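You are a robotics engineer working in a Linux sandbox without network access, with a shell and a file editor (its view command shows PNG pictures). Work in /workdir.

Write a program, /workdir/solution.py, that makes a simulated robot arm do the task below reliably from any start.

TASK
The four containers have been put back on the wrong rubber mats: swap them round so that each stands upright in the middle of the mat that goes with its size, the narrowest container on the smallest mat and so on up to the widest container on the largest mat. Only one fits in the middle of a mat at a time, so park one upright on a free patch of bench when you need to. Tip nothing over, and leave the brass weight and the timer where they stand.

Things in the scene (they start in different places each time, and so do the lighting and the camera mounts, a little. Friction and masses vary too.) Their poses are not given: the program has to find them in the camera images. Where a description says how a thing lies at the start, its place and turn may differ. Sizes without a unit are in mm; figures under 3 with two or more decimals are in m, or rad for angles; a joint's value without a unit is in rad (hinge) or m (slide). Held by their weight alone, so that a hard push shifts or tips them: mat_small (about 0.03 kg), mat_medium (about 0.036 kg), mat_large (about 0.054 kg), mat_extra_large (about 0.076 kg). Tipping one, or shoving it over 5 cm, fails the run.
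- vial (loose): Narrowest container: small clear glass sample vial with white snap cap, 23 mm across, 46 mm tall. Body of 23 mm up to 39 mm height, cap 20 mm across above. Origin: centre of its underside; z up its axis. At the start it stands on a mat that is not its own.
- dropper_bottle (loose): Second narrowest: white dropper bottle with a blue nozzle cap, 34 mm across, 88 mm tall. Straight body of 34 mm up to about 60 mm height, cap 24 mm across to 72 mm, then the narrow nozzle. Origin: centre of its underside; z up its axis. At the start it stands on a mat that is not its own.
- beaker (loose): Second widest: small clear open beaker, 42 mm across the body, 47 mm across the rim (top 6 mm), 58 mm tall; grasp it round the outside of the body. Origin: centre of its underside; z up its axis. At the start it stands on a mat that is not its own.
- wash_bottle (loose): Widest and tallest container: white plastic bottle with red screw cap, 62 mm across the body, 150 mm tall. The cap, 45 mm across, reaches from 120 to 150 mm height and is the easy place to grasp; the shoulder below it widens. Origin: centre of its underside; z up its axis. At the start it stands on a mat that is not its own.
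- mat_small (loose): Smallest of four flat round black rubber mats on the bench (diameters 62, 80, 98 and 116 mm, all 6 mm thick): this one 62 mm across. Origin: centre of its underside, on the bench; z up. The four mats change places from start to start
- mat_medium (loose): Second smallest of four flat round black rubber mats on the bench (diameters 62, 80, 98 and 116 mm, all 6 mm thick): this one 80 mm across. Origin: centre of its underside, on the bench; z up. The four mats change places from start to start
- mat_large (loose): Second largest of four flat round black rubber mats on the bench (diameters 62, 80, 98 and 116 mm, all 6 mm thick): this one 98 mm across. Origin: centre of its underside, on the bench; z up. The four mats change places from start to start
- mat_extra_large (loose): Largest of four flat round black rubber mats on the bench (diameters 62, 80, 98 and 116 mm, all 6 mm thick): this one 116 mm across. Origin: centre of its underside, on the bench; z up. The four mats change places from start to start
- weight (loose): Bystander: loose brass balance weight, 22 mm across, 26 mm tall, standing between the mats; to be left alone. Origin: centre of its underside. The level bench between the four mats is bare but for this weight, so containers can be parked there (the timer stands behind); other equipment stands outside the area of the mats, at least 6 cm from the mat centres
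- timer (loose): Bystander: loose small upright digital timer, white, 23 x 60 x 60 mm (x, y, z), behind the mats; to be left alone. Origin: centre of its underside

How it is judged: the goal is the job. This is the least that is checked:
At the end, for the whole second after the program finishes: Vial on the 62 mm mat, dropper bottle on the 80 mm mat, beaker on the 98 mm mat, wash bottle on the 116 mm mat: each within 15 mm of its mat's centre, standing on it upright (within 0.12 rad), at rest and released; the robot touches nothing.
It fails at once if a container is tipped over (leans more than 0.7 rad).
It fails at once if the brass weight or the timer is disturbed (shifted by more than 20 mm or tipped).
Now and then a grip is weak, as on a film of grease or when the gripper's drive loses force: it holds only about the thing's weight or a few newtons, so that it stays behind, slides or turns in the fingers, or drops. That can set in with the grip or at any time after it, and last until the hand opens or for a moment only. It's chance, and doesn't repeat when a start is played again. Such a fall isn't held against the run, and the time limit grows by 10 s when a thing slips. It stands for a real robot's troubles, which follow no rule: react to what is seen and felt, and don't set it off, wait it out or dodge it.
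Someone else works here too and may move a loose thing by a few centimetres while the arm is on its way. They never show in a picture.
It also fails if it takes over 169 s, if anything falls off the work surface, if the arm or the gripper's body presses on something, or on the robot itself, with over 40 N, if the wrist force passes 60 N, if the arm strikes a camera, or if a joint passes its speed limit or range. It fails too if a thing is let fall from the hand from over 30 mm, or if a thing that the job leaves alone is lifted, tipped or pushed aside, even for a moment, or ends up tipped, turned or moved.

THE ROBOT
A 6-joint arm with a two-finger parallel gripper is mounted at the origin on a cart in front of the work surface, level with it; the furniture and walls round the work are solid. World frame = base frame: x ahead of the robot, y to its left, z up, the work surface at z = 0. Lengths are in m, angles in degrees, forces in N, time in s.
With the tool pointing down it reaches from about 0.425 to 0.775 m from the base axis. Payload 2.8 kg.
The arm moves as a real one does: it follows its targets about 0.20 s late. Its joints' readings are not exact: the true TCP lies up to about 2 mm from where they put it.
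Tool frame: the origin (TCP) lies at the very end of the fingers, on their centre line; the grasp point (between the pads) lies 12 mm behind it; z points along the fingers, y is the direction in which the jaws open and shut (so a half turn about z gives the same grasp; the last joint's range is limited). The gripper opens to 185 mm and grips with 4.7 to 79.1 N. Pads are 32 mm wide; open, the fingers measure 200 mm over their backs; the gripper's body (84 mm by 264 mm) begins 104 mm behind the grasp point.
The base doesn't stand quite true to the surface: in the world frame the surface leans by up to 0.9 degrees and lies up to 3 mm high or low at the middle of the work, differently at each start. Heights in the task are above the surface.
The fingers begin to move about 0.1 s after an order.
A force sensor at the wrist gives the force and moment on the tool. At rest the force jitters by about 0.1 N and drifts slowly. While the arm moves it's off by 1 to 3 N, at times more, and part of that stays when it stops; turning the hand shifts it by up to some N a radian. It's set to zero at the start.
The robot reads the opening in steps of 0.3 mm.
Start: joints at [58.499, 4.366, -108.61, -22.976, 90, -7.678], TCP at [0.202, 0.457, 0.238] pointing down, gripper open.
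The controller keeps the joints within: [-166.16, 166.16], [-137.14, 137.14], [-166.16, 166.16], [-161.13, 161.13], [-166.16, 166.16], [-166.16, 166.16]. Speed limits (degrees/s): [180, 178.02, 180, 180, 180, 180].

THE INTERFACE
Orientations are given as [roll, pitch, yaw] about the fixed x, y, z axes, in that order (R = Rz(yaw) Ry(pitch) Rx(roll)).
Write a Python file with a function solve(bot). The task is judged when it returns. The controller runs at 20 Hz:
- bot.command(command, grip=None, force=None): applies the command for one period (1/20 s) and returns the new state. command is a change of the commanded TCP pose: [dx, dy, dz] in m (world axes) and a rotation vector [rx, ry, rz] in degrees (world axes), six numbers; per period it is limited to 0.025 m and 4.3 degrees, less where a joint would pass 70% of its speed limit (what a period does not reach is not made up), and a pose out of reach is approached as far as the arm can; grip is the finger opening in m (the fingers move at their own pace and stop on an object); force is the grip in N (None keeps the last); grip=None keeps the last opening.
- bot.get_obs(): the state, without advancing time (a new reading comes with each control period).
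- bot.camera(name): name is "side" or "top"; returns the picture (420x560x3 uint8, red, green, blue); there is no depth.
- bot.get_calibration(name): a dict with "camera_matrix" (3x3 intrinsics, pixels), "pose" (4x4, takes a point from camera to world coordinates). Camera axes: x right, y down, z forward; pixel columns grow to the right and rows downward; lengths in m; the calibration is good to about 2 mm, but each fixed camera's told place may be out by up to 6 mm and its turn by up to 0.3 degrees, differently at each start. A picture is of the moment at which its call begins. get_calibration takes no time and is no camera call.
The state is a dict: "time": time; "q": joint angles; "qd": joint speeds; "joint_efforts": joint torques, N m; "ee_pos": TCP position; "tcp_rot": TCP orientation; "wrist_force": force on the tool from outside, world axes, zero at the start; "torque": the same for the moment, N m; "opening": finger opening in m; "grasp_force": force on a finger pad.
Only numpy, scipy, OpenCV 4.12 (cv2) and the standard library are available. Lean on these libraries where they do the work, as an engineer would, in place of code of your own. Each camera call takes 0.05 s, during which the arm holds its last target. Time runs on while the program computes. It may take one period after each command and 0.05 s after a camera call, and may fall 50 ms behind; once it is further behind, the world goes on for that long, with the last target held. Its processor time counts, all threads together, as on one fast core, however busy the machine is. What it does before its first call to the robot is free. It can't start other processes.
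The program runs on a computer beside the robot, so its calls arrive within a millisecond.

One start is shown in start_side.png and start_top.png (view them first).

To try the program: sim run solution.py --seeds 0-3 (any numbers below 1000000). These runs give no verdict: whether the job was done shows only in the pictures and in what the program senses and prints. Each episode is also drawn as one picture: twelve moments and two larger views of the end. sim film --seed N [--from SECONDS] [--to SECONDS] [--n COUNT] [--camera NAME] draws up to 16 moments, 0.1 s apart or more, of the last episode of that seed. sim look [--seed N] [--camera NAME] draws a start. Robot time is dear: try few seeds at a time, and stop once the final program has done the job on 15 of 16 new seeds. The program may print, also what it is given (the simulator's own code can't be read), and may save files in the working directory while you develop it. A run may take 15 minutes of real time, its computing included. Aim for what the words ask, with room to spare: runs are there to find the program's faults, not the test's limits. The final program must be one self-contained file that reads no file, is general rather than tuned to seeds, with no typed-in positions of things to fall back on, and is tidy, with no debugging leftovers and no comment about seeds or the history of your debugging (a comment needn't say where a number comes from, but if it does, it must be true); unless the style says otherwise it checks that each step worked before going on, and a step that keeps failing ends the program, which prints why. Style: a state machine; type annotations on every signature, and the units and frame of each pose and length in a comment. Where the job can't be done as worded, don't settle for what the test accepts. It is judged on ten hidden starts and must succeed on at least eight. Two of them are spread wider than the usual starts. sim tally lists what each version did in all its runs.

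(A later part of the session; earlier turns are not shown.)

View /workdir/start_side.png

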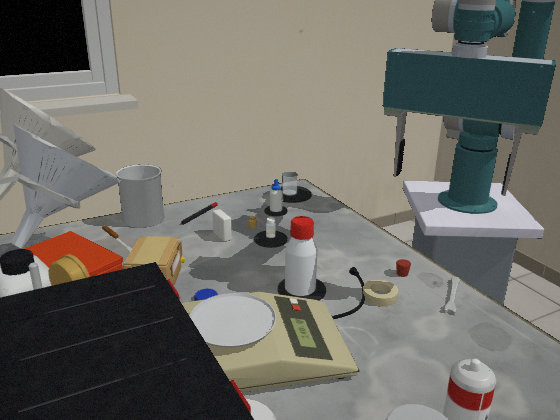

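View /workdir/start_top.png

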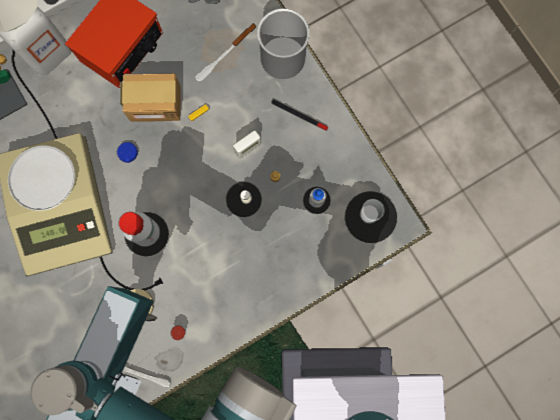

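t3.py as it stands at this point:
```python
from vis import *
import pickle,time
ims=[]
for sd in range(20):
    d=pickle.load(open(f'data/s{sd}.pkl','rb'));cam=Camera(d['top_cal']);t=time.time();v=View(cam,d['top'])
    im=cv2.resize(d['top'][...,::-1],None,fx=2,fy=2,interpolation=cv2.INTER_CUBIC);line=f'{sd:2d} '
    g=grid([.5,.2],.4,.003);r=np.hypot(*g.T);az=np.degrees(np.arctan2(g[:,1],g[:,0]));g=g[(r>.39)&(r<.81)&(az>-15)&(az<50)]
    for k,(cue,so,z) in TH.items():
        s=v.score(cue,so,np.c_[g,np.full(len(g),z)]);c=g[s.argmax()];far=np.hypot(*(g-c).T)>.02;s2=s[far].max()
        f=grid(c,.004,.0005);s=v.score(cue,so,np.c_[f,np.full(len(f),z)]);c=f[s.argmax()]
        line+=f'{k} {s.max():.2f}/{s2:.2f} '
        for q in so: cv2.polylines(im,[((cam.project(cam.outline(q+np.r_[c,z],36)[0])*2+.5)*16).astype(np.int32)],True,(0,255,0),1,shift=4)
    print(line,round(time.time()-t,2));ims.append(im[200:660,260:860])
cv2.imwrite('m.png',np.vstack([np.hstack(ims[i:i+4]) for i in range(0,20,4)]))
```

```bash
cd /workdir; cat > solution.py <<'E'
"""Sort four containers onto the rubber mats that go with their sizes.

A state machine (class Job) looks at the bench, moves one container, and looks again until
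every container stands on its own mat.

Units and frames: lengths in m, angles in degrees, forces in N, times in s, image positions
in pixels. Positions are in the world frame (the robot's base frame) unless a comment names
another. A "height" is measured from the bench, a "z" is a world coordinate. The tool always
points down, so its pose is a TCP position and a yaw about world z.
"""
from __future__ import annotations

from dataclasses import dataclass, replace
from enum import Enum, auto
from typing import Any, Callable

import cv2
import numpy as np
from scipy import ndimage, optimize, sparse
from scipy.sparse.csgraph import dijkstra
from scipy.spatial.transform import Rotation

Array = np.ndarray
Guard = Callable[[], bool]  # asked after each control period; True stops the move

PERIOD = 0.05  # s
MAX_SETBACKS = 4  # failures in a row of one step before the program gives up

# Gripper, in the tool frame (m); "behind" is along -z from the TCP.
PAD_HALF_WIDTH = 0.016
FINGER_THICKNESS = 0.008
BODY_HALF_SIZE = np.array([0.042, 0.132])  # x, y of the body's envelope
BODY_BEHIND = 0.116
SHELL = (0.0251, 0.1315, -0.2294, -0.1318)  # teal shell, measured in pictures: half x, half y, z range

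# Motion.
TRAVEL_Z = 0.19  # m, TCP z at which the open hand clears every container
CARRY_TCP_HEIGHT = 0.049  # m, least TCP height at which the gripper's body clears the wash bottle
CARRY_GAP = 0.014  # m, least gap between a carried container and the mats
TRAVEL_SPEED = 0.36  # m/s
DESCENT_SPEED = 0.16  # m/s
CARRY_SPEED = 0.12  # m/s, slow enough for a container that drops to stay upright
TOUCH_SPEED = 0.012  # m/s
TURN_SPEED = 65.0  # degrees/s
TOUCH_FORCE = 1.5  # N
BUMP_FORCE = 9.0  # N
REACH = (0.44, 0.75)  # m from the base axis, where containers are carried and parked

# Bench.
MAT_THICKNESS = 0.006  # m
CLUTTER_HEIGHT = 0.08  # m, assumed for equipment that is seen but not identified
CELL = 0.004  # m, side of a map cell
CENTRED = 0.007  # m, a container this near its mat's centre is done
MOVED = 0.009  # m, a thing seen this far from where it was has been moved


class Setback(Exception):
    """A step did not work; the job can go on after a fresh look at the bench."""


# --------------------------------------------------------------------------- the things

def rings(*profile: tuple[float, float]) -> Array:
    """Vertices (m, the thing's own frame) of a round solid given as (radius, z) pairs."""
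    angle = np.linspace(0.0, 2.0 * np.pi, 32, endpoint=False)
    return np.vstack([np.c_[r * np.cos(angle), r * np.sin(angle), np.full(angle.size, z)]
                      for r, z in profile])


def box(half_x: float, half_y: float, z_low: float, z_high: float) -> Array:
    """Corners (m, the thing's own frame) of a box centred on the z axis."""
    return np.array([(x, y, z) for x in (-half_x, half_x) for y in (-half_y, half_y)
                     for z in (z_low, z_high)])


@dataclass(frozen=True, eq=False)
class Thing:
    """What is known of a thing beforehand. Its own frame starts at the centre of its underside."""
    name: str
    radius: float  # m, of the upright cylinder that holds it
    height: float  # m
    cue: str  # the colour cue in which it stands out
    solids: tuple[Array, ...]  # convex parts whose outlines show in that cue (m, own frame)
    min_score: float = 0.5  # least outline score that counts as seeing it from above
    grip_width: float = 0.0  # m, between the pads
    grip_height: float = 0.0  # m, of the TCP above its underside
    grip_force: float = 0.0  # N


def mat(diameter: float) -> Thing:
    """A round rubber mat of the given diameter (m)."""
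    radius = diameter / 2.0
    return Thing(f"{diameter * 1000:.0f} mm mat", radius, MAT_THICKNESS, "dark",
                 (rings((radius, 0.0), (radius, MAT_THICKNESS)),))


VIAL = Thing("vial", 0.0115, 0.046, "white",
             (rings((0.01, 0.04), (0.01, 0.046)), rings((0.0115, 0.0), (0.0115, 0.039), (0.01, 0.046))),
             0.55, 0.023, 0.021, 12.0)
DROPPER = Thing("dropper bottle", 0.017, 0.088, "blue",
                (rings((0.012, 0.061), (0.012, 0.07), (0.003, 0.088)),), 0.6, 0.034, 0.029, 15.0)
BEAKER = Thing("beaker", 0.0235, 0.058, "clear",
               (rings((0.0225, 0.058)), rings((0.0205, 0.002))), 0.45, 0.045, 0.025, 12.0)
WASH_BOTTLE = Thing("wash bottle", 0.031, 0.15, "red",
                    (rings((0.022, 0.121), (0.022, 0.15)),), 0.5, 0.045, 0.125, 25.0)
WEIGHT = Thing("weight", 0.011, 0.026, "brass", (rings((0.011, 0.0), (0.011, 0.017), (0.004, 0.026)),), 0.45)
TIMER = Thing("timer", 0.032, 0.06, "white", (box(0.011, 0.029, 0.058, 0.06),))

# Each container's own mat, those containers first that are easiest to find again on bare bench.
HOME = {DROPPER: mat(0.08), WASH_BOTTLE: mat(0.116), VIAL: mat(0.062), BEAKER: mat(0.098)}
MATS = tuple(HOME.values())

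Scene = dict[Thing, Array]  # the centre of each thing's underside (m, world)


def distance(a: Array, b: Array) -> Array:
    """Horizontal distance (m) between world points; either may be an array of points."""
    return np.hypot(a[..., 0] - b[..., 0], a[..., 1] - b[..., 1])


def square(centre: Array, half: float, step: float) -> Array:
    """World xy points (m) that fill a square about a centre."""
    axis = np.arange(-half, half + step / 2.0, step)
    return np.stack(np.meshgrid(axis, axis), -1).reshape(-1, 2) + centre[:2]


def within_reach(step: float, beyond: float) -> Array:
    """World xy points (m) of the sector ahead of the arm, widened by `beyond` (m)."""
    points = square(np.zeros(2), REACH[1] + beyond, step)
    radius, bearing = np.hypot(*points.T), np.degrees(np.arctan2(points[:, 1], points[:, 0]))
    return points[(radius > REACH[0] - beyond) & (radius < REACH[1] + beyond)
                  & (bearing > -22.0) & (bearing < 54.0)]


# --------------------------------------------------------------------------- cameras

class Camera:
    """A fixed camera whose told pose can be corrected."""

    def __init__(self, calibration: dict[str, Array]) -> None:
        self.calibration = calibration
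        self.correct(np.zeros(6))

    def correct(self, error: Array) -> None:
        """Offset the told pose by a shift (m) and a rotation vector (rad), both in world axes."""
        pose = self.calibration["pose"]
        to_camera = (Rotation.from_rotvec(error[3:]).as_matrix() @ pose[:3, :3]).T
        self.eye = pose[:3, 3] + error[:3]  # m, world
        self.matrix = self.calibration["camera_matrix"] @ np.c_[to_camera, -to_camera @ self.eye]

    def project(self, points: Array) -> Array:
        """Pixels of world points (m)."""
        rays = points @ self.matrix[:, :3].T + self.matrix[:, 3]
        return rays[..., :2] / rays[..., 2:]

    def outline(self, vertices: Array, count: int) -> tuple[Array, Array]:
        """World points (m) spread round a convex solid's outline, and their outward image normals."""
        pixels = self.project(vertices)
        first = cv2.convexHull(pixels.astype(np.float32), returnPoints=False).ravel()
        second = np.roll(first, -1)
        edges = pixels[second] - pixels[first]
        lengths = np.linalg.norm(edges, axis=1)
        ends = np.cumsum(lengths)
        along = (np.arange(count) + 0.5) * ends[-1] / count
        edge = np.searchsorted(ends, along)
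        share = 1.0 - (ends[edge] - along) / lengths[edge]
        start = vertices[first[edge]]
        return (start + share[:, None] * (vertices[second[edge]] - start),
                np.c_[edges[edge, 1], -edges[edge, 0]] / lengths[edge, None])

    def sample(self, image: Array, points: Array) -> Array:
        """The image's values at a two-dimensional array of world points (m)."""
        return cv2.remap(image, self.project(points).astype(np.float32), None, cv2.INTER_LINEAR)


def calibrate(camera: Camera, shots: list[tuple[Array, Array]]) -> None:
    """Correct a camera's pose from (picture, corners of the gripper's shell in m, world) pairs."""
    def teal_step(teal: Array, pixels: Array, normals: Array) -> Array:
        """How much the teal colour falls across the outline at the given pixels."""
        inner, outer = (ndimage.map_coordinates(teal, np.moveaxis(pixels + side * normals, -1, 0)[::-1], order=1)
                        for side in (-0.75, 0.75))
        return inner - outer

    shifts = square(np.zeros(2), 9.0, 1.0)  # pixels
    offsets = np.linspace(-2.0, 2.0, 41)  # pixels, along the normal
    edges = []
    for picture, corners in shots:
        teal = picture.astype(np.float32) @ np.float32([-1.0, 0.5, 0.5])
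        points, normals = camera.outline(corners, 160)
        pixels = camera.project(points)
        fit = np.clip(teal_step(teal, pixels + shifts[:, None], normals), 0.0, 30.0).sum(axis=1)
        probes = pixels + shifts[fit.argmax()] + offsets[:, None, None] * normals
        steps = teal_step(teal, probes, normals)
        best = steps.argmax(axis=0)
        good = (steps.max(axis=0) > 12.0) & (best > 0) & (best < offsets.size - 1)
        edges.append(np.c_[points, normals, probes[best, np.arange(best.size)]][good])
    points, normals, seen = np.split(np.vstack(edges), [3, 5], axis=1)
    spread = np.array([0.0035] * 3 + [0.003] * 3)  # m and rad, expected error of the told pose

    def residuals(error: Array) -> Array:
        """Edge misfits (pixels), then the pull towards the told pose."""
        camera.correct(error * spread)
        return np.r_[((camera.project(points) - seen) * normals).sum(axis=1), error]

    result = optimize.least_squares(residuals, np.zeros(6), loss="soft_l1", f_scale=0.7)
    if np.count_nonzero(np.abs(residuals(result.x)[:-6]) < 1.0) < 80:
        raise Setback("the gripper was not seen well enough to calibrate a camera")


# Each cue: its value from colours scaled so that the bench is (1, 1, 1), and the gradient
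# (per pixel) that counts as a clear edge in it.
CUES: dict[str, tuple[Callable[[Array, Array, Array], Array], float]] = {
    "dark": (lambda r, g, b: -np.log(np.minimum((r + g + b) / 3.0, 1.0) + 0.1), 0.15),
    "red": (lambda r, g, b: np.maximum(r - np.maximum(g, b) - 0.15, 0.0), 0.2),
    "blue": (lambda r, g, b: np.maximum(b - r - 0.1, 0.0), 0.12),
    "brass": (lambda r, g, b: np.maximum(np.minimum(r, g) - b - 0.1, 0.0), 0.1),
    "white": (lambda r, g, b: np.minimum(np.minimum(r, g), b), 0.08),
    "clear": (lambda r, g, b: np.log((r + g + b) / 3.0 + 0.1), 0.025),
}


class View:
    """One picture, in which outlines of things can be scored."""

    def __init__(self, camera: Camera, picture: Array, bench_colour: Array) -> None:
        self.camera = camera
        self.colours = picture.astype(np.float32) / bench_colour.astype(np.float32)
        self.fields: dict[str, Array] = {}

    def edges(self, cue: str) -> Array:
        """Edge direction at each pixel; the angle is doubled for glass, whose edges have no sign."""
        if cue not in self.fields:
            measure, clear_edge = CUES[cue]
            value = measure(*cv2.split(self.colours))
            gx, gy = (cv2.Scharr(value, cv2.CV_32F, dx, 1 - dx, scale=-1.0 / 32.0) for dx in (1, 0))
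            power = gx * gx + gy * gy + clear_edge ** 2
            self.fields[cue] = cv2.merge([(gx * gx - gy * gy) / power, 2.0 * gx * gy / power] if cue == "clear"
                                         else [gx / np.sqrt(power), gy / np.sqrt(power)])
        return self.fields[cue]

    def score(self, thing: Thing, bases: Array) -> Array:
        """How well (up to 1) the picture shows the thing with its underside at each point (m, world)."""
        middle = bases.mean(axis=0)
        points, normals = map(np.vstack, zip(*(self.camera.outline(solid + middle, 36) for solid in thing.solids)))
        if thing.cue == "clear":
            normals = np.c_[normals[:, 0] ** 2 - normals[:, 1] ** 2, 2.0 * normals[:, 0] * normals[:, 1]]
        matrix, weights = self.camera.matrix, (normals.ravel() / len(normals)).astype(np.float32)
        spokes = ((points - middle) @ matrix[:, :3].T).astype(np.float32)
        hubs = (bases @ matrix[:, :3].T + matrix[:, 3]).astype(np.float32)
        scores = []
        for hub in np.array_split(hubs, 1 + len(hubs) // 4000):
            u, v, depth = (hub[:, [axis]] + spokes[:, axis] for axis in range(3))
            found = cv2.remap(self.edges(thing.cue), u / depth, v / depth, cv2.INTER_LINEAR)
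            scores.append(found.reshape(len(hub), -1) @ weights)
        return np.concatenate(scores)

    def best(self, thing: Thing, bases: Array) -> tuple[Array, float]:
        """The point (m, world) among `bases` at which the thing shows best, and its score."""
        scores = self.score(thing, bases)
        return bases[scores.argmax()], float(scores.max())

    def pinpoint(self, thing: Thing, base: Array) -> tuple[Array, float]:
        """Refine, at the same z, a position (m, world) that is right to within a few millimetres."""
        xy = square(base, 0.004, 0.0005)
        return self.best(thing, np.c_[xy, np.full(len(xy), base[2])])


# --------------------------------------------------------------------------- the bench

class Bench:
    """Everything known about the bench: its plane, the things on it and its bare patches."""

    def __init__(self, bot: Any) -> None:
        self.bot = bot
        self.cameras = {name: Camera(bot.get_calibration(name)) for name in ("top", "side")}
        self.colours: dict[str, Array] = {}
        self.views: dict[str, View] = {}  # of the last survey
        self.plane = np.zeros(3)  # bench z = plane . (x, y, 1) (m, world)
        self.scene: Scene = {}
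        corners = within_reach(CELL, 0.1)
        axes = (np.arange(low, high, CELL) for low, high in zip(corners.min(axis=0), corners.max(axis=0)))
        self.cells = np.stack(np.meshgrid(*axes, indexing="ij"), -1)  # m, world xy of each map cell
        self.to_edge = self.to_clutter = self.to_marks = np.zeros(self.cells.shape[:2])  # m, per cell

    def on_bench(self, xy: Array, height: float = 0.0) -> Array:
        """World points (m) at a height above the bench."""
        z = xy[..., :2] @ self.plane[:2] + self.plane[2] + height
        return np.concatenate([xy[..., :2], z[..., None]], axis=-1)

    def support(self, xy: Array) -> Array:
        """The world point (m) at which a container's underside would rest."""
        on_mat = any(distance(xy, self.scene[m]) < m.radius for m in MATS if m in self.scene)
        return self.on_bench(xy, MAT_THICKNESS if on_mat else 0.0)

    def cell(self, xy: Array) -> tuple[Array, ...]:
        """Map indices of world points (m)."""
        index = np.rint((xy[..., :2] - self.cells[0, 0]) / CELL).astype(int)
        return tuple(np.moveaxis(np.clip(index, 0, np.array(self.cells.shape[:2]) - 1), -1, 0))

    def look(self, name: str) -> View:
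        """Take a picture; a camera's first one also gives the bench's colour."""
        camera, picture = self.cameras[name], self.bot.camera(name)
        if name not in self.colours:
            self.colours[name] = np.median(camera.sample(picture, self.on_bench(within_reach(0.01, 0.0))[None])[0], axis=0)
        return View(camera, picture, self.colours[name])

    def survey(self) -> None:
        """Find everything afresh. The arm must be out of the top camera's way."""
        self.views = {name: self.look(name) for name in self.cameras}
        first = not self.scene
        self.find_things()
        if first:
            self.fit_plane()
            self.find_things()
        self.map_surface()

    def find_things(self) -> None:
        """Locate the mats, then the things that stand; each is sought near its last place first."""
        before, self.scene = self.scene, {}
        for thing in (*MATS, WEIGHT, WASH_BOTTLE, DROPPER, TIMER, VIAL, BEAKER):
            base = self.find(thing, square(before[thing], 0.05, 0.002)) if thing in before else None
            if base is None:
                base = self.find(thing, within_reach(0.003, 0.12 if thing is TIMER else 0.06))
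            if base is not None:
                self.scene[thing] = base
        unseen = [m for m in MATS if m not in self.scene]
        if len(unseen) == 1 and WASH_BOTTLE in self.scene:
            bottle = self.scene[WASH_BOTTLE]
            if all(distance(bottle, self.scene[m]) > m.radius for m in MATS if m in self.scene):
                self.scene[unseen[0]] = self.on_bench(bottle)  # hidden under the bottle
        missing = [thing.name for thing in (*MATS, *HOME) if thing not in self.scene]
        if missing:
            self.scene = before
            raise Setback(f"not seen standing on the bench: {', '.join(missing)}")

    def find(self, thing: Thing, xy: Array) -> Array | None:
        """Where (m, world) the top picture shows the thing among the given points, if anywhere."""
        for other, base in self.scene.items():
            if (other in MATS) == (thing in MATS):
                xy = xy[distance(xy, base) > 0.8 * (other.radius + thing.radius)]
        if not len(xy):
            return None
        view, shape = self.views["top"], thing
        bases = self.on_bench(xy, MAT_THICKNESS if thing in HOME else 0.0)
        if thing is TIMER:
            turned = [replace(TIMER, solids=(Rotation.from_euler("z", yaw, degrees=True).apply(TIMER.solids[0]),))
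                      for yaw in range(0, 180, 15)]
            shape = max(turned, key=lambda candidate: view.best(candidate, bases[::2])[1])
        base, _ = view.best(shape, bases)
        base, score = view.pinpoint(shape, self.support(base) if thing in HOME else base)
        return base if score >= thing.min_score else None

    def fit_plane(self) -> None:
        """Find the bench's height and lean by sliding things along the top camera's lines of sight
        until the side camera agrees."""
        rises = np.linspace(-0.012, 0.012, 49)  # m
        centre = np.mean([self.scene[m][:2] for m in MATS], axis=0)
        rows, heights = [], []
        for thing in (*MATS, DROPPER, WASH_BOTTLE, WEIGHT):
            if thing in self.scene:
                base = self.scene[thing]
                sight = self.cameras["top"].eye - base
                seen, score = self.views["side"].best(thing, base + rises[:, None] * sight / sight[2])
                if score > 0.5:
                    rows.append(np.r_[base[:2] - centre, 1.0])
                    heights.append(seen[2] - base[2])
        if not rows:
            return
        spread, noise = np.array([0.009, 0.009, 0.003]), 0.0012  # two slopes and m; m
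        fit = spread * optimize.least_squares(
            lambda p: np.r_[(np.array(rows) @ (p * spread) - heights) / noise, p], np.zeros(3), loss="soft_l1").x
        self.plane = np.r_[fit[:2], fit[2] - fit[:2] @ centre]

    def map_surface(self) -> None:
        """Map each cell's distance to the bench's edge, to unidentified clutter and to any mark."""
        view = self.views["top"]
        grey = view.colours.mean(axis=2)
        smooth = ndimage.gaussian_gradient_magnitude(np.log(grey + 0.1), 1.0) < 0.035
        smooth = cv2.erode(smooth.astype(np.uint8), np.ones((3, 3), np.uint8))
        labels = cv2.connectedComponents(smooth, connectivity=4)[1]
        round_mats = np.vstack([self.scene[m] + rings((m.radius + 0.02, 0.0)) for m in MATS])
        columns, rows = np.rint(view.camera.project(round_mats)).astype(int).T
        votes = np.bincount(labels[np.clip(rows, 0, grey.shape[0] - 1), np.clip(columns, 0, grey.shape[1] - 1)],
                            minlength=2)
        bare = (labels == 1 + votes[1:].argmax()).astype(np.uint8)
        surface = cv2.fillConvexPoly(np.zeros_like(bare), cv2.convexHull(cv2.findNonZero(bare)), 1)
        clutter = ((np.ptp(view.colours, axis=2) > 0.3 * grey + 0.03) | (grey < 0.33)).astype(np.uint8)
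        for thing, base in self.scene.items():
            hull = view.camera.project(base + rings((thing.radius + 0.008, 0.0), (thing.radius + 0.008, thing.height)))
            cv2.fillConvexPoly(clutter, cv2.convexHull(np.rint(hull).astype(np.int32)), 0)
        clutter = cv2.morphologyEx(clutter, cv2.MORPH_OPEN, np.ones((2, 2), np.uint8))
        self.to_edge, self.to_clutter, self.to_marks = (
            CELL * ndimage.distance_transform_edt(view.camera.sample(mask, self.on_bench(self.cells)))
            for mask in (surface, 1 - clutter, bare))

    def obstacles(self, held: Thing, above: float = MAT_THICKNESS) -> Scene:
        """The things, other than `held`, that reach above a height (m)."""
        return {thing: base for thing, base in self.scene.items()
                if thing is not held and thing not in MATS and self.top_of(thing) > above}

    def top_of(self, thing: Thing) -> float:
        """Height (m) of a thing's top."""
        base = self.scene[thing]
        return float(base[2] - self.on_bench(base)[2] + thing.height)


# --------------------------------------------------------------------------- planning

def choose_hand(bench: Bench, thing: Thing, base: Array, yaw_now: float, spare: float) -> tuple[float, float]:
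    """Yaw and opening (m) for the hand round a container with its underside at `base` (m, world).

    The fingers stand up to `spare` (m) off the container. Clearance comes first, then a view
    between the fingers for the side camera, then little turning.
    """
    tcp_height = base[2] - bench.on_bench(base)[2] + thing.grip_height
    bearing = np.degrees(np.arctan2(base[1], base[0]))
    sight = bench.cameras["side"].eye[:2] - base[:2]
    options = []
    for yaw in bearing + np.arange(-70.0, 131.0, 5.0):
        axes = Rotation.from_euler("z", yaw, degrees=True).as_matrix()[:2, :2]  # columns: across, along the jaws
        for gap in np.linspace(0.008, spare, 5):
            half = np.array([PAD_HALF_WIDTH, thing.grip_width / 2.0 + gap + FINGER_THICKNESS])
            room = 0.025
            for other, place in bench.obstacles(thing, tcp_height - 0.008).items():
                tall = bench.top_of(other) > tcp_height + BODY_BEHIND - 0.008
                outside = np.abs((place[:2] - base[:2]) @ axes) - (BODY_HALF_SIZE if tall else half)
                room = min(room, np.linalg.norm(np.maximum(outside, 0.0)) - other.radius)
            if tcp_height < CLUTTER_HEIGHT:
                tips = base[:2] + box(*half, 0.0, 0.0)[:, :2] @ axes.T
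                room = min(room, bench.to_clutter[bench.cell(tips)].min())
            blind = (sight @ axes[:, 1]) ** 2 / (sight @ sight)
            merit = 1000.0 * (room + 2.0 * min(room, 0.012) + 0.25 * gap) - 8.0 * blind - 0.02 * abs(yaw - yaw_now)
            options.append((merit, room, yaw, thing.grip_width + 2.0 * gap))
    _, room, yaw, opening = max(options)
    if room < 0.003:
        raise Setback(f"no room for the hand round the {thing.name}")
    return float(yaw), float(opening)


def choose_parking(bench: Bench, thing: Thing) -> Array:
    """A bare, roomy patch of bench (m, world) near the container's way to its mat."""
    cells, scene = bench.cells, bench.scene
    floor = np.minimum(bench.to_marks, bench.to_edge - 0.02) - thing.radius
    room = np.full(floor.shape, 0.075)
    for other, base in scene.items():
        gap = distance(cells, base) - other.radius - thing.radius
        floor = np.minimum(floor, gap)
        if other is not thing:
            rider = max(0.0, WASH_BOTTLE.radius - other.radius) if other in MATS else 0.0
            room = np.minimum(room, gap - rider)
    radius = np.linalg.norm(cells, axis=-1)
    between_mats = cv2.fillConvexPoly(np.zeros(floor.shape, np.uint8), cv2.convexHull(
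        np.array([bench.cell(scene[m])[::-1] for m in MATS], np.int32)), 1)
    astray = CELL * ndimage.distance_transform_edt(1 - between_mats)
    way = distance(cells, scene[thing]) + distance(cells, scene[HOME[thing]])
    merit = room + np.minimum(floor, 0.03) - 0.3 * astray - 0.1 * way
    merit[(floor < 0.008) | (room < 0.02) | (radius < REACH[0]) | (radius > REACH[1])] = -np.inf
    if not np.isfinite(merit.max()):
        raise Setback(f"no free patch of bench to park the {thing.name} on")
    return bench.on_bench(cells.reshape(-1, 2)[merit.argmax()])


def cheapest_route(cost: Array, start: tuple[Array, ...], goal: tuple[Array, ...]) -> Array:
    """Flat indices of the cheapest chain of map cells from `start` to `goal`."""
    index, flat = np.arange(cost.size).reshape(cost.shape), cost.ravel()
    links = [(index[:-1], index[1:], 1.0), (index[:, :-1], index[:, 1:], 1.0),
             (index[:-1, :-1], index[1:, 1:], 2.0 ** 0.5), (index[:-1, 1:], index[1:, :-1], 2.0 ** 0.5)]
    a, b = (np.concatenate([link[end].ravel() for link in links]) for end in (0, 1))
    lengths = np.concatenate([np.full(link[0].size, link[2]) for link in links])
    graph = sparse.csr_matrix((lengths * (flat[a] + flat[b]), (a, b)), shape=(cost.size, cost.size))
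    towards_goal = dijkstra(graph, directed=False, indices=index[goal], return_predecessors=True)[1]
    route = [index[start]]
    while route[-1] != index[goal]:
        route.append(towards_goal[route[-1]])
    return np.array(route)


def plan_carry(bench: Bench, thing: Thing, start: Array, goal: Array) -> Array:
    """TCP path (m, world) between two points, for a held container.

    The container is carried low, round the other things, so that it has not far to fall
    if the grip fails. It goes over them only where there is no way round.
    """
    cells = bench.cells
    lowest = max(MAT_THICKNESS + CARRY_GAP, CARRY_TCP_HEIGHT - thing.grip_height)
    tops = [bench.top_of(other) for other in bench.obstacles(thing, lowest)] + [CLUTTER_HEIGHT]
    hand_radius = max(thing.radius, np.hypot(PAD_HALF_WIDTH, thing.grip_width / 2.0 + FINGER_THICKNESS))
    radius = np.linalg.norm(cells, axis=-1)
    toll = 1.0 + 300.0 * np.maximum(0.0, np.maximum(REACH[0] - radius, radius - REACH[1]))
    toll += 1500.0 * np.maximum(0.0, thing.radius + 0.02 - bench.to_edge)
    for m in MATS:  # a container that drops on a mat's rim may topple
        toll += 2.0 * (np.abs(distance(cells, bench.scene[m]) - m.radius) < thing.radius + 0.004)
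    for height in [lowest] + sorted(top + 0.015 for top in tops):
        room = bench.to_clutter - hand_radius if height < CLUTTER_HEIGHT else np.ones(radius.shape)
        for other, base in bench.obstacles(thing, height - 0.012).items():
            meets_hand = bench.top_of(other) > height + thing.grip_height - 0.012
            room = np.minimum(room, distance(cells, base) - other.radius - (hand_radius if meets_hand else thing.radius))
        cost = toll + (np.maximum(0.0, 0.035 - room) / 0.01) ** 2 + 200.0 * (room < 0.008)
        route = cells.reshape(-1, 2)[cheapest_route(cost, bench.cell(start), bench.cell(goal))]
        ends = np.repeat([start[:2], goal[:2]], 10, axis=0)
        route = ndimage.gaussian_filter1d(np.vstack([ends[:10], route, ends[10:]]), 2.5, axis=0, mode="nearest")
        along = room[bench.cell(route)]
        overhang = bench.to_edge[bench.cell(route)].min() < 0.01
        if along.min() >= min(0.01, along[0] - 0.002, along[-1] - 0.002) and not overhang:
            return bench.on_bench(route, height + thing.grip_height)
    raise Setback(f"no way to carry the {thing.name}")


# --------------------------------------------------------------------------- the arm

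class Arm:
    """Timed moves of the downward-pointing tool."""

    def __init__(self, bot: Any) -> None:
        self.bot = bot
        self.state = bot.get_obs()
        self.target = self.position.copy()  # m, world: the commanded TCP position
        self.yaw = float(self.state["tcp_rot"][2])  # the commanded yaw

    @property
    def position(self) -> Array:
        """Measured TCP position (m, world)."""
        return np.asarray(self.state["ee_pos"])

    @property
    def rotation(self) -> Rotation:
        """Measured rotation from the tool frame to the world frame."""
        return Rotation.from_euler("xyz", self.state["tcp_rot"], degrees=True)

    def step(self, target: Array, yaw: float) -> None:
        """Command a pose (m, world), or as much of the way as one period allows."""
        shift = target - self.target
        shift = shift * min(1.0, 0.022 / max(np.linalg.norm(shift), 1e-9))
        turn = float(np.clip(yaw - self.yaw, -3.8, 3.8))
        self.state = self.bot.command(np.r_[shift, 0.0, 0.0, turn])
        self.target, self.yaw = self.target + shift, self.yaw + turn

    def wait(self, seconds: float) -> None:
        """Hold the commanded pose."""
        for _ in range(round(seconds / PERIOD)):
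            self.step(self.target, self.yaw)

    def halt(self) -> None:
        """Stop where the tool is, not at the target that it lags behind."""
        here = self.position.copy()
        for _ in range(4):
            self.step(here, self.yaw)

    def follow(self, path: Array, speed: float, yaw: float | None = None, guard: Guard | None = None) -> bool:
        """Move the TCP through world points (m) at up to `speed` (m/s). False if the guard stopped it."""
        path = np.vstack([self.target, path])
        along = np.r_[0.0, np.cumsum(np.linalg.norm(np.diff(path, axis=0), axis=1))]
        first_yaw, turn = self.yaw, 0.0 if yaw is None else yaw - self.yaw
        periods = max(4, int(np.ceil(max(along[-1] / speed, abs(turn) / TURN_SPEED) / PERIOD)))
        shares = np.cumsum(np.convolve(np.ones(periods), np.hanning(9)))
        shares = np.r_[shares / shares[-1], np.ones(3)]  # the last periods let the arm catch up
        for share in shares[1:]:
            point = np.array([np.interp(share * along[-1], along, axis) for axis in path.T])
            self.step(point, first_yaw + share * turn)
            if guard is not None and guard():
                self.halt()
                return False
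        return True

    def rise_to(self, z: float, speed: float, guard: Guard | None = None) -> bool:
        """Move straight up or down to a world z (m) at up to `speed` (m/s)."""
        return self.follow(np.r_[self.target[:2], z], speed, guard=guard)

    def swing_to(self, goal: Array, yaw: float, guard: Guard | None = None) -> bool:
        """Travel to a TCP position (m, world) on an arc about the base."""
        radius, bearing, z = np.linspace(*((np.hypot(p[0], p[1]), np.arctan2(p[1], p[0]), p[2])
                                           for p in (self.target, goal)), 20).T
        return self.follow(np.c_[radius * np.cos(bearing), radius * np.sin(bearing), z], TRAVEL_SPEED, yaw, guard)

    def settle(self) -> None:
        """Wait until the arm is still, and make up any way that the controller cut short."""
        for _ in range(3):
            for _ in range(20):
                if np.abs(self.state["qd"]).max() < 0.8:
                    break
                self.wait(PERIOD)
            goal, yaw = self.target, self.yaw
            yaw_error = (self.state["tcp_rot"][2] - yaw + 180.0) % 360.0 - 180.0
            if np.linalg.norm(self.position - goal) < 0.003 and abs(yaw_error) < 1.5:
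                return
            self.target, self.yaw = self.position.copy(), yaw + yaw_error
            self.follow(goal, CARRY_SPEED, yaw)
        raise Setback("the arm does not reach its target")

    def grip(self, opening: float, force: float | None = None) -> None:
        """Order a finger opening (m) and grip force (N) without waiting for it."""
        self.state = self.bot.command(np.zeros(6), grip=opening, force=force)

    def ease_fingers(self, opening: float, force: float | None = None) -> None:
        """Move the fingers gently to an opening (m)."""
        now = self.state["opening"]
        for width in np.linspace(now, opening, 2 + int(abs(opening - now) / 0.003))[1:]:
            self.grip(width, force)

    def bump_guard(self) -> Guard:
        """A guard against a wrist force well above the present one."""
        rest = np.asarray(self.state["wrist_force"])
        return lambda: bool(np.linalg.norm(self.state["wrist_force"] - rest) > BUMP_FORCE)


# --------------------------------------------------------------------------- the job

class State(Enum):
    CALIBRATE = auto()
    SURVEY = auto()
    APPROACH = auto()
    GRASP = auto()
    CARRY = auto()
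    SET_DOWN = auto()
    RELEASE = auto()
    WITHDRAW = auto()
    DONE = auto()


class Job:
    """The state machine. Each handler does one step, checks it and returns the next state."""

    def __init__(self, bot: Any) -> None:
        self.bot, self.arm, self.bench = bot, Arm(bot), Bench(bot)
        self.rest_pose = (self.arm.target.copy(), self.arm.yaw)  # m, world: out of the cameras' way
        self.thing = VIAL  # the container being moved
        self.goal = np.zeros(3)  # m, world: where its underside is to go
        self.release_opening = 0.0  # m
        self.held_width = 0.0  # m
        self.ticks = 0

    def run(self) -> None:
        """Step through the states until the job is done or a step keeps failing."""
        handlers = {
            State.CALIBRATE: (self.calibrate, State.CALIBRATE),
            State.SURVEY: (self.survey, State.WITHDRAW),
            State.APPROACH: (self.approach, State.WITHDRAW),
            State.GRASP: (self.grasp, State.RELEASE),
            State.CARRY: (self.carry, State.SET_DOWN),
            State.SET_DOWN: (self.set_down, State.RELEASE),
            State.RELEASE: (self.release, State.RELEASE),
            State.WITHDRAW: (self.withdraw, State.WITHDRAW),
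        }
        setbacks = dict.fromkeys(handlers, 0)
        state = State.CALIBRATE
        while state is not State.DONE:
            handler, recovery = handlers[state]
            try:
                following = handler()
                setbacks[state] = 0
            except Setback as setback:
                setbacks[state] += 1
                self.report(f"{state.name}: {setback}")
                if setbacks[state] >= MAX_SETBACKS:
                    self.report(f"giving up: {state.name} keeps failing")
                    return
                following = recovery
            state = following
        self.report("done: every container stands on its own mat")

    def report(self, message: str) -> None:
        """Print a message with the time."""
        print(f"{self.bot.get_obs()['time']:6.1f} s  {message}")

    def watch(self) -> bool:
        self.ticks += 1
        if self.ticks % 3 == 0:
            self.bot.camera("side" if self.ticks % 2 else "top")
        return False

    def calibrate(self) -> State:
        """Show the gripper to both cameras at two places over the work area."""
        shots: dict[str, list[tuple[Array, Array]]] = {name: [] for name in self.bench.cameras}
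        for name in shots:
            self.bench.look(name)
        for radius, bearing in ((0.55, 10.0), (0.62, 35.0)):  # m from the base axis, degrees
            angle = np.radians(bearing)
            self.arm.swing_to(np.array([radius * np.cos(angle), radius * np.sin(angle), TRAVEL_Z]), bearing + 15.0)
            self.arm.settle()
            self.arm.wait(0.15)
            corners = self.arm.position + self.arm.rotation.apply(box(*SHELL))
            for name in shots:
                shots[name].append((self.bot.camera(name), corners))
        for name, camera in self.bench.cameras.items():
            calibrate(camera, shots[name])
        return State.WITHDRAW

    def survey(self) -> State:
        """Look at the bench and choose the next move."""
        self.bench.survey()
        scene = self.bench.scene
        astray = [thing for thing, own in HOME.items() if distance(scene[thing], scene[own]) > CENTRED]
        if not astray:
            return State.DONE
        blockers = {thing: [other for other in HOME if other is not thing
                            and distance(scene[other], scene[HOME[thing]]) < HOME[thing].radius + other.radius]
                    for thing in astray}
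        free = [thing for thing in astray if not blockers[thing]]
        if free:
            self.thing = free[0]
            self.goal = self.bench.on_bench(scene[HOME[self.thing]], MAT_THICKNESS)
            self.report(f"moving the {self.thing.name} to the {HOME[self.thing].name}")
        else:
            self.thing = next(thing for thing in HOME if any(thing in others for others in blockers.values()))
            self.goal = choose_parking(self.bench, self.thing)
            self.report(f"parking the {self.thing.name}")
        return State.APPROACH

    def approach(self) -> State:
        """Bring the open fingers down round the container."""
        arm, base = self.arm, self.bench.scene[self.thing]
        yaw, opening = choose_hand(self.bench, self.thing, base, arm.yaw, 0.045)
        self.release_opening = opening
        arm.grip(opening)
        arm.swing_to(np.r_[base[:2], TRAVEL_Z], yaw, self.watch)
        arm.settle()
        bumped = arm.bump_guard()
        if not arm.rise_to(base[2] + self.thing.grip_height, DESCENT_SPEED, lambda: bumped() or self.watch()):
            raise Setback("the hand met something on its way down")
        arm.settle()
        return State.GRASP

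    def grasp(self) -> State:
        """Close on the container and check the width between the pads."""
        arm, thing = self.arm, self.thing
        arm.grip(thing.grip_width + 0.014, thing.grip_force)
        for _ in range(20):
            if arm.state["opening"] < thing.grip_width + 0.018:
                break
            arm.wait(PERIOD)
        arm.ease_fingers(thing.grip_width - 0.008)
        arm.grip(0.0)
        arm.wait(0.3)
        self.held_width = arm.state["opening"]
        if abs(self.held_width - thing.grip_width) > 0.005:
            raise Setback(f"the fingers closed to {self.held_width * 1000:.0f} mm, not on the {thing.name}")
        return State.CARRY

    def slipped(self) -> bool:
        return abs(self.arm.state["opening"] - self.held_width) > 0.002 or self.watch()

    def carry(self) -> State:
        """Lift the container a little and take it over its goal."""
        arm, thing = self.arm, self.thing
        path = plan_carry(self.bench, thing, arm.target, self.goal)
        yaw, opening = choose_hand(self.bench, thing, self.goal, arm.yaw, 0.014)
        self.release_opening = thing.grip_width + 0.016
        if not (arm.rise_to(path[0, 2], CARRY_SPEED / 2.0, self.slipped) and arm.follow(path, CARRY_SPEED, yaw, self.slipped)):
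            raise Setback(f"the {thing.name} slipped")
        arm.settle()
        self.release_opening = opening
        return State.SET_DOWN

    def set_down(self) -> State:
        """Lower the container until the wrist feels it stand."""
        arm = self.arm
        rest_z = self.bench.support(arm.target)[2] + self.thing.grip_height
        arm.rise_to(rest_z + 0.008, CARRY_SPEED / 2.0, arm.bump_guard())
        forces = [arm.state["wrist_force"][2]]
        while arm.target[2] > rest_z - 0.009:
            arm.step(arm.target - np.array([0.0, 0.0, TOUCH_SPEED * PERIOD]), arm.yaw)
            forces.append(arm.state["wrist_force"][2])
            if forces[-1] - np.median(forces[-8:]) > TOUCH_FORCE:
                print('touch', (arm.position[2] - rest_z).round(4))
                arm.halt()
                return State.RELEASE
        raise Setback(f"the {self.thing.name} was not felt to touch down")

    def release(self) -> State:
        """Open the fingers."""
        self.arm.ease_fingers(self.release_opening)
        self.arm.wait(0.2)
        if self.arm.state["opening"] < self.release_opening - 0.005:
            raise Setback("the fingers do not open")
        return State.WITHDRAW

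    def withdraw(self) -> State:
        """Rise clear of the containers and get out of the cameras' way."""
        if self.arm.target[2] < TRAVEL_Z:
            self.arm.rise_to(TRAVEL_Z, TRAVEL_SPEED * 0.7)
        self.arm.swing_to(*self.rest_pose)
        self.arm.settle()
        return State.SURVEY


def solve(bot: Any) -> None:
    """Put each container on the mat that goes with its size."""
    Job(bot).run()
E
cat > harness.txt <<'E'

import pickle as _pk, time as _tm, traceback as _tb
class _Rec:
    def __init__(s,b): s.b=b; s.log=[]; s.frames=[]; s.tag=''
    def command(s,c,grip=None,force=None):
        o=s.b.command(c,grip=grip,force=force); s.log.append((s.tag,o)); return o
    def get_obs(s): return s.b.get_obs()
    def get_calibration(s,n): return s.b.get_calibration(n)
    def camera(s,n):
        o=s.b.get_obs(); im=s.b.camera(n); s.frames.append((s.tag,n,o,im,s.job.thing.name)); return im
def solve(bot):
    r=_Rec(bot); j=Job(r); r.job=j; scenes=[]
    def wrap(n):
        f=getattr(j,n)
        def g():
            r.tag=n; t=bot.get_obs()['time']
            try: return f()
            finally:
                if n=='survey':
                    sc={k.name:v.copy() for k,v in j.bench.scene.items()}
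                    if scenes:
                        for k,v in sc.items():
                            if k in scenes[-1][1] and np.linalg.norm((v-scenes[-1][1][k])[:2])>.003:
                                print('      changed',k,((v-scenes[-1][1][k])*1000).round(0), 'goal err',((v-last[1])*1000).round(1) if k==last[0] else '!!!!')
                    scenes.append((t,sc)); last[:]=j.thing.name,j.goal.copy()
        setattr(j,n,g)
    last=[None,None]
    for n in 'calibrate survey approach grasp carry set_down release withdraw'.split(): wrap(n)
    try: j.run()
    except Exception: print(_tb.format_exc())
    sc=j.bench.scene
    if sc: print('final mm',[round(float(distance(sc[k],sc[m]))*1000,1) for k,m in HOME.items()],'plane',j.bench.plane.round(4))
    f=f'/workdir/data/r_{_tm.time_ns()}.pkl'; print(f)
    _pk.dump(dict(log=r.log,frames=r.frames,scenes=scenes,plane=j.bench.plane,colours=j.bench.colours,cams={n:(c.calibration,c.eye,c.matrix) for n,c in j.bench.cameras.items()}),open(f,'wb'))
E
cat > run.sh <<'E'
cat solution.py harness.txt > dev.py; sim run dev.py --seeds $1 > last.log; cat last.log; cat last.log >> all.log
python3 - <<'P'
import re,os
for s,f in re.findall(r'seed (\d+):.*?(/workdir/data/r_\d+.pkl)',open('last.log').read(),re.S): os.rename(f,f'data/run{s}.pkl')
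P
E
cat > t5.py <<'E'
from solution import *
import pickle,time
class B:
    def __init__(s,d): s.d=d
    def get_calibration(s,n): return s.d[n+'_cal']
    def camera(s,n): return s.d[n]
ims=[]
for sd in range(20):
    d=pickle.load(open(f'data/s{sd}.pkl','rb'));b=Bench(B(d));t=time.process_time();b.survey();t1=time.process_time();b.survey();t2=time.process_time()
    cam=b.cameras['top'];im=cam.sample(d['top'],b.on_bench(b.cells))[...,::-1].copy()
    im[b.to_edge==0]//=3; im[b.to_clutter==0]=(255,0,255); im[...,1][b.to_marks>0]+=25
    im=cv2.resize(im,None,fx=2,fy=2);px=lambda p:((p[...,:2]-b.cells[0,0])/CELL*2+.5)[...,::-1].round().astype(np.int32)
    for k,v in b.scene.items(): cv2.circle(im,px(v),int(k.radius/CELL*2),(0,255,255),1)
    out=[]
    for k,m in HOME.items():
        p=plan_carry(b,k,b.scene[k],b.scene[m]);cv2.polylines(im,[px(p)],False,(255,0,0),1);out.append((round(p[0,2]-k.grip_height-b.on_bench(p[0])[2],3).item(),np.round(choose_hand(b,k,b.scene[k],66,.045),2).tolist()))
    t3=time.process_time()
    cv2.circle(im,px(choose_parking(b,DROPPER)),8,(0,0,255),2)
    print(sd,len(b.scene),np.round([t1-t,t2-t1,(t3-t2)/4],2),out);ims.append(im[::-1,::-1][:,30:])
cv2.imwrite('m.png',np.vstack([np.hstack(ims[i:i+4]) for i in range(0,20,4)]))
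E
OMP_NUM_THREADS=1 python3 t5.py
```

View /workdir/m.png

```text
0 10 [0.89 0.12 0.05] [(0.02, [111.22, 0.12]), (0.02, [90.17, 0.14]), (0.028, [83.27, 0.11]), (0.024, [85.52, 0.14])]
1 10 [0.82 0.12 0.04] [(0.02, [90.19, 0.12]), (0.02, [90.19, 0.14]), (0.028, [95.26, 0.11]), (0.024, [85.43, 0.14])]
2 10 [0.86 0.11 0.05] [(0.02, [63.0, 0.12]), (0.02, [85.2, 0.14]), (0.028, [90.52, 0.11]), (0.024, [85.42, 0.14])]
3 10 [0.88 0.15 0.06] [(0.02, [87.79, 0.12]), (0.02, [80.93, 0.14]), (0.028, [92.37, 0.11]), (0.024, [92.65, 0.14])]
4 10 [0.97 0.14 0.05] [(0.02, [91.1, 0.12]), (0.02, [79.96, 0.14]), (0.028, [85.15, 0.11]), (0.024, [90.1, 0.14])]
5 10 [0.87 0.11 0.04] [(0.02, [76.32, 0.12]), (0.02, [88.28, 0.14]), (0.028, [47.96, 0.11]), (0.024, [85.04, 0.14])]
6 10 [0.78 0.11 0.05] [(0.02, [109.38, 0.12]), (0.02, [92.01, 0.14]), (0.028, [88.92, 0.11]), (0.024, [82.93, 0.14])]
7 10 [0.88 0.13 0.05] [(0.02, [88.25, 0.12]), (0.02, [88.18, 0.14]), (0.028, [91.31, 0.11]), (0.024, [83.39, 0.14])]
8 10 [0.79 0.11 0.05] [(0.02, [83.87, 0.12]), (0.02, [85.38, 0.14]), (0.028, [92.61, 0.11]), (0.024, [86.03, 0.14])]
9 10 [0.82 0.12 0.04] [(0.02, [54.59, 0.12]), (0.02, [87.46, 0.14]), (0.028, [94.76, 0.11]), (0.024, [77.42, 0.14])]
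10 10 [0.86 0.13 0.05] [(0.02, [91.75, 0.11]), (0.02, [80.24, 0.14]), (0.028, [82.84, 0.11]), (0.024, [88.26, 0.14])]
11 10 [0.87 0.12 0.05] [(0.02, [83.88, 0.12]), (0.02, [91.68, 0.14]), (0.028, [79.1, 0.11]), (0.024, [78.44, 0.14])]
12 10 [0.86 0.13 0.05] [(0.02, [78.96, 0.12]), (0.02, [84.92, 0.14]), (0.028, [91.44, 0.11]), (0.024, [47.17, 0.14])]
13 10 [0.87 0.12 0.05] [(0.02, [129.36, 0.12]), (0.02, [82.97, 0.14]), (0.028, [87.44, 0.11]), (0.024, [89.25, 0.14])]
14 10 [0.82 0.12 0.05] [(0.02, [89.91, 0.12]), (0.02, [80.93, 0.14]), (0.028, [84.51, 0.11]), (0.024, [88.11, 0.14])]
15 10 [0.89 0.12 0.05] [(0.02, [83.51, 0.12]), (0.02, [79.67, 0.14]), (0.028, [88.07, 0.11]), (0.024, [143.63, 0.14])]
16 10 [0.83 0.14 0.05] [(0.02, [85.75, 0.12]), (0.02, [91.6, 0.14]), (0.028, [85.32, 0.11]), (0.024, [76.93, 0.14])]
17 10 [0.93 0.12 0.05] [(0.02, [86.69, 0.12]), (0.02, [85.03, 0.14]), (0.028, [88.06, 0.11]), (0.024, [45.23, 0.14])]
18 10 [0.86 0.13 0.05] [(0.02, [86.41, 0.12]), (0.02, [92.67, 0.14]), (0.028, [82.51, 0.11]), (0.024, [92.49, 0.14])]
19 10 [0.86 0.12 0.05] [(0.02, [89.4, 0.12]), (0.02, [86.49, 0.14]), (0.028, [78.35, 0.11]), (0.024, [86.85, 0.14])]
```

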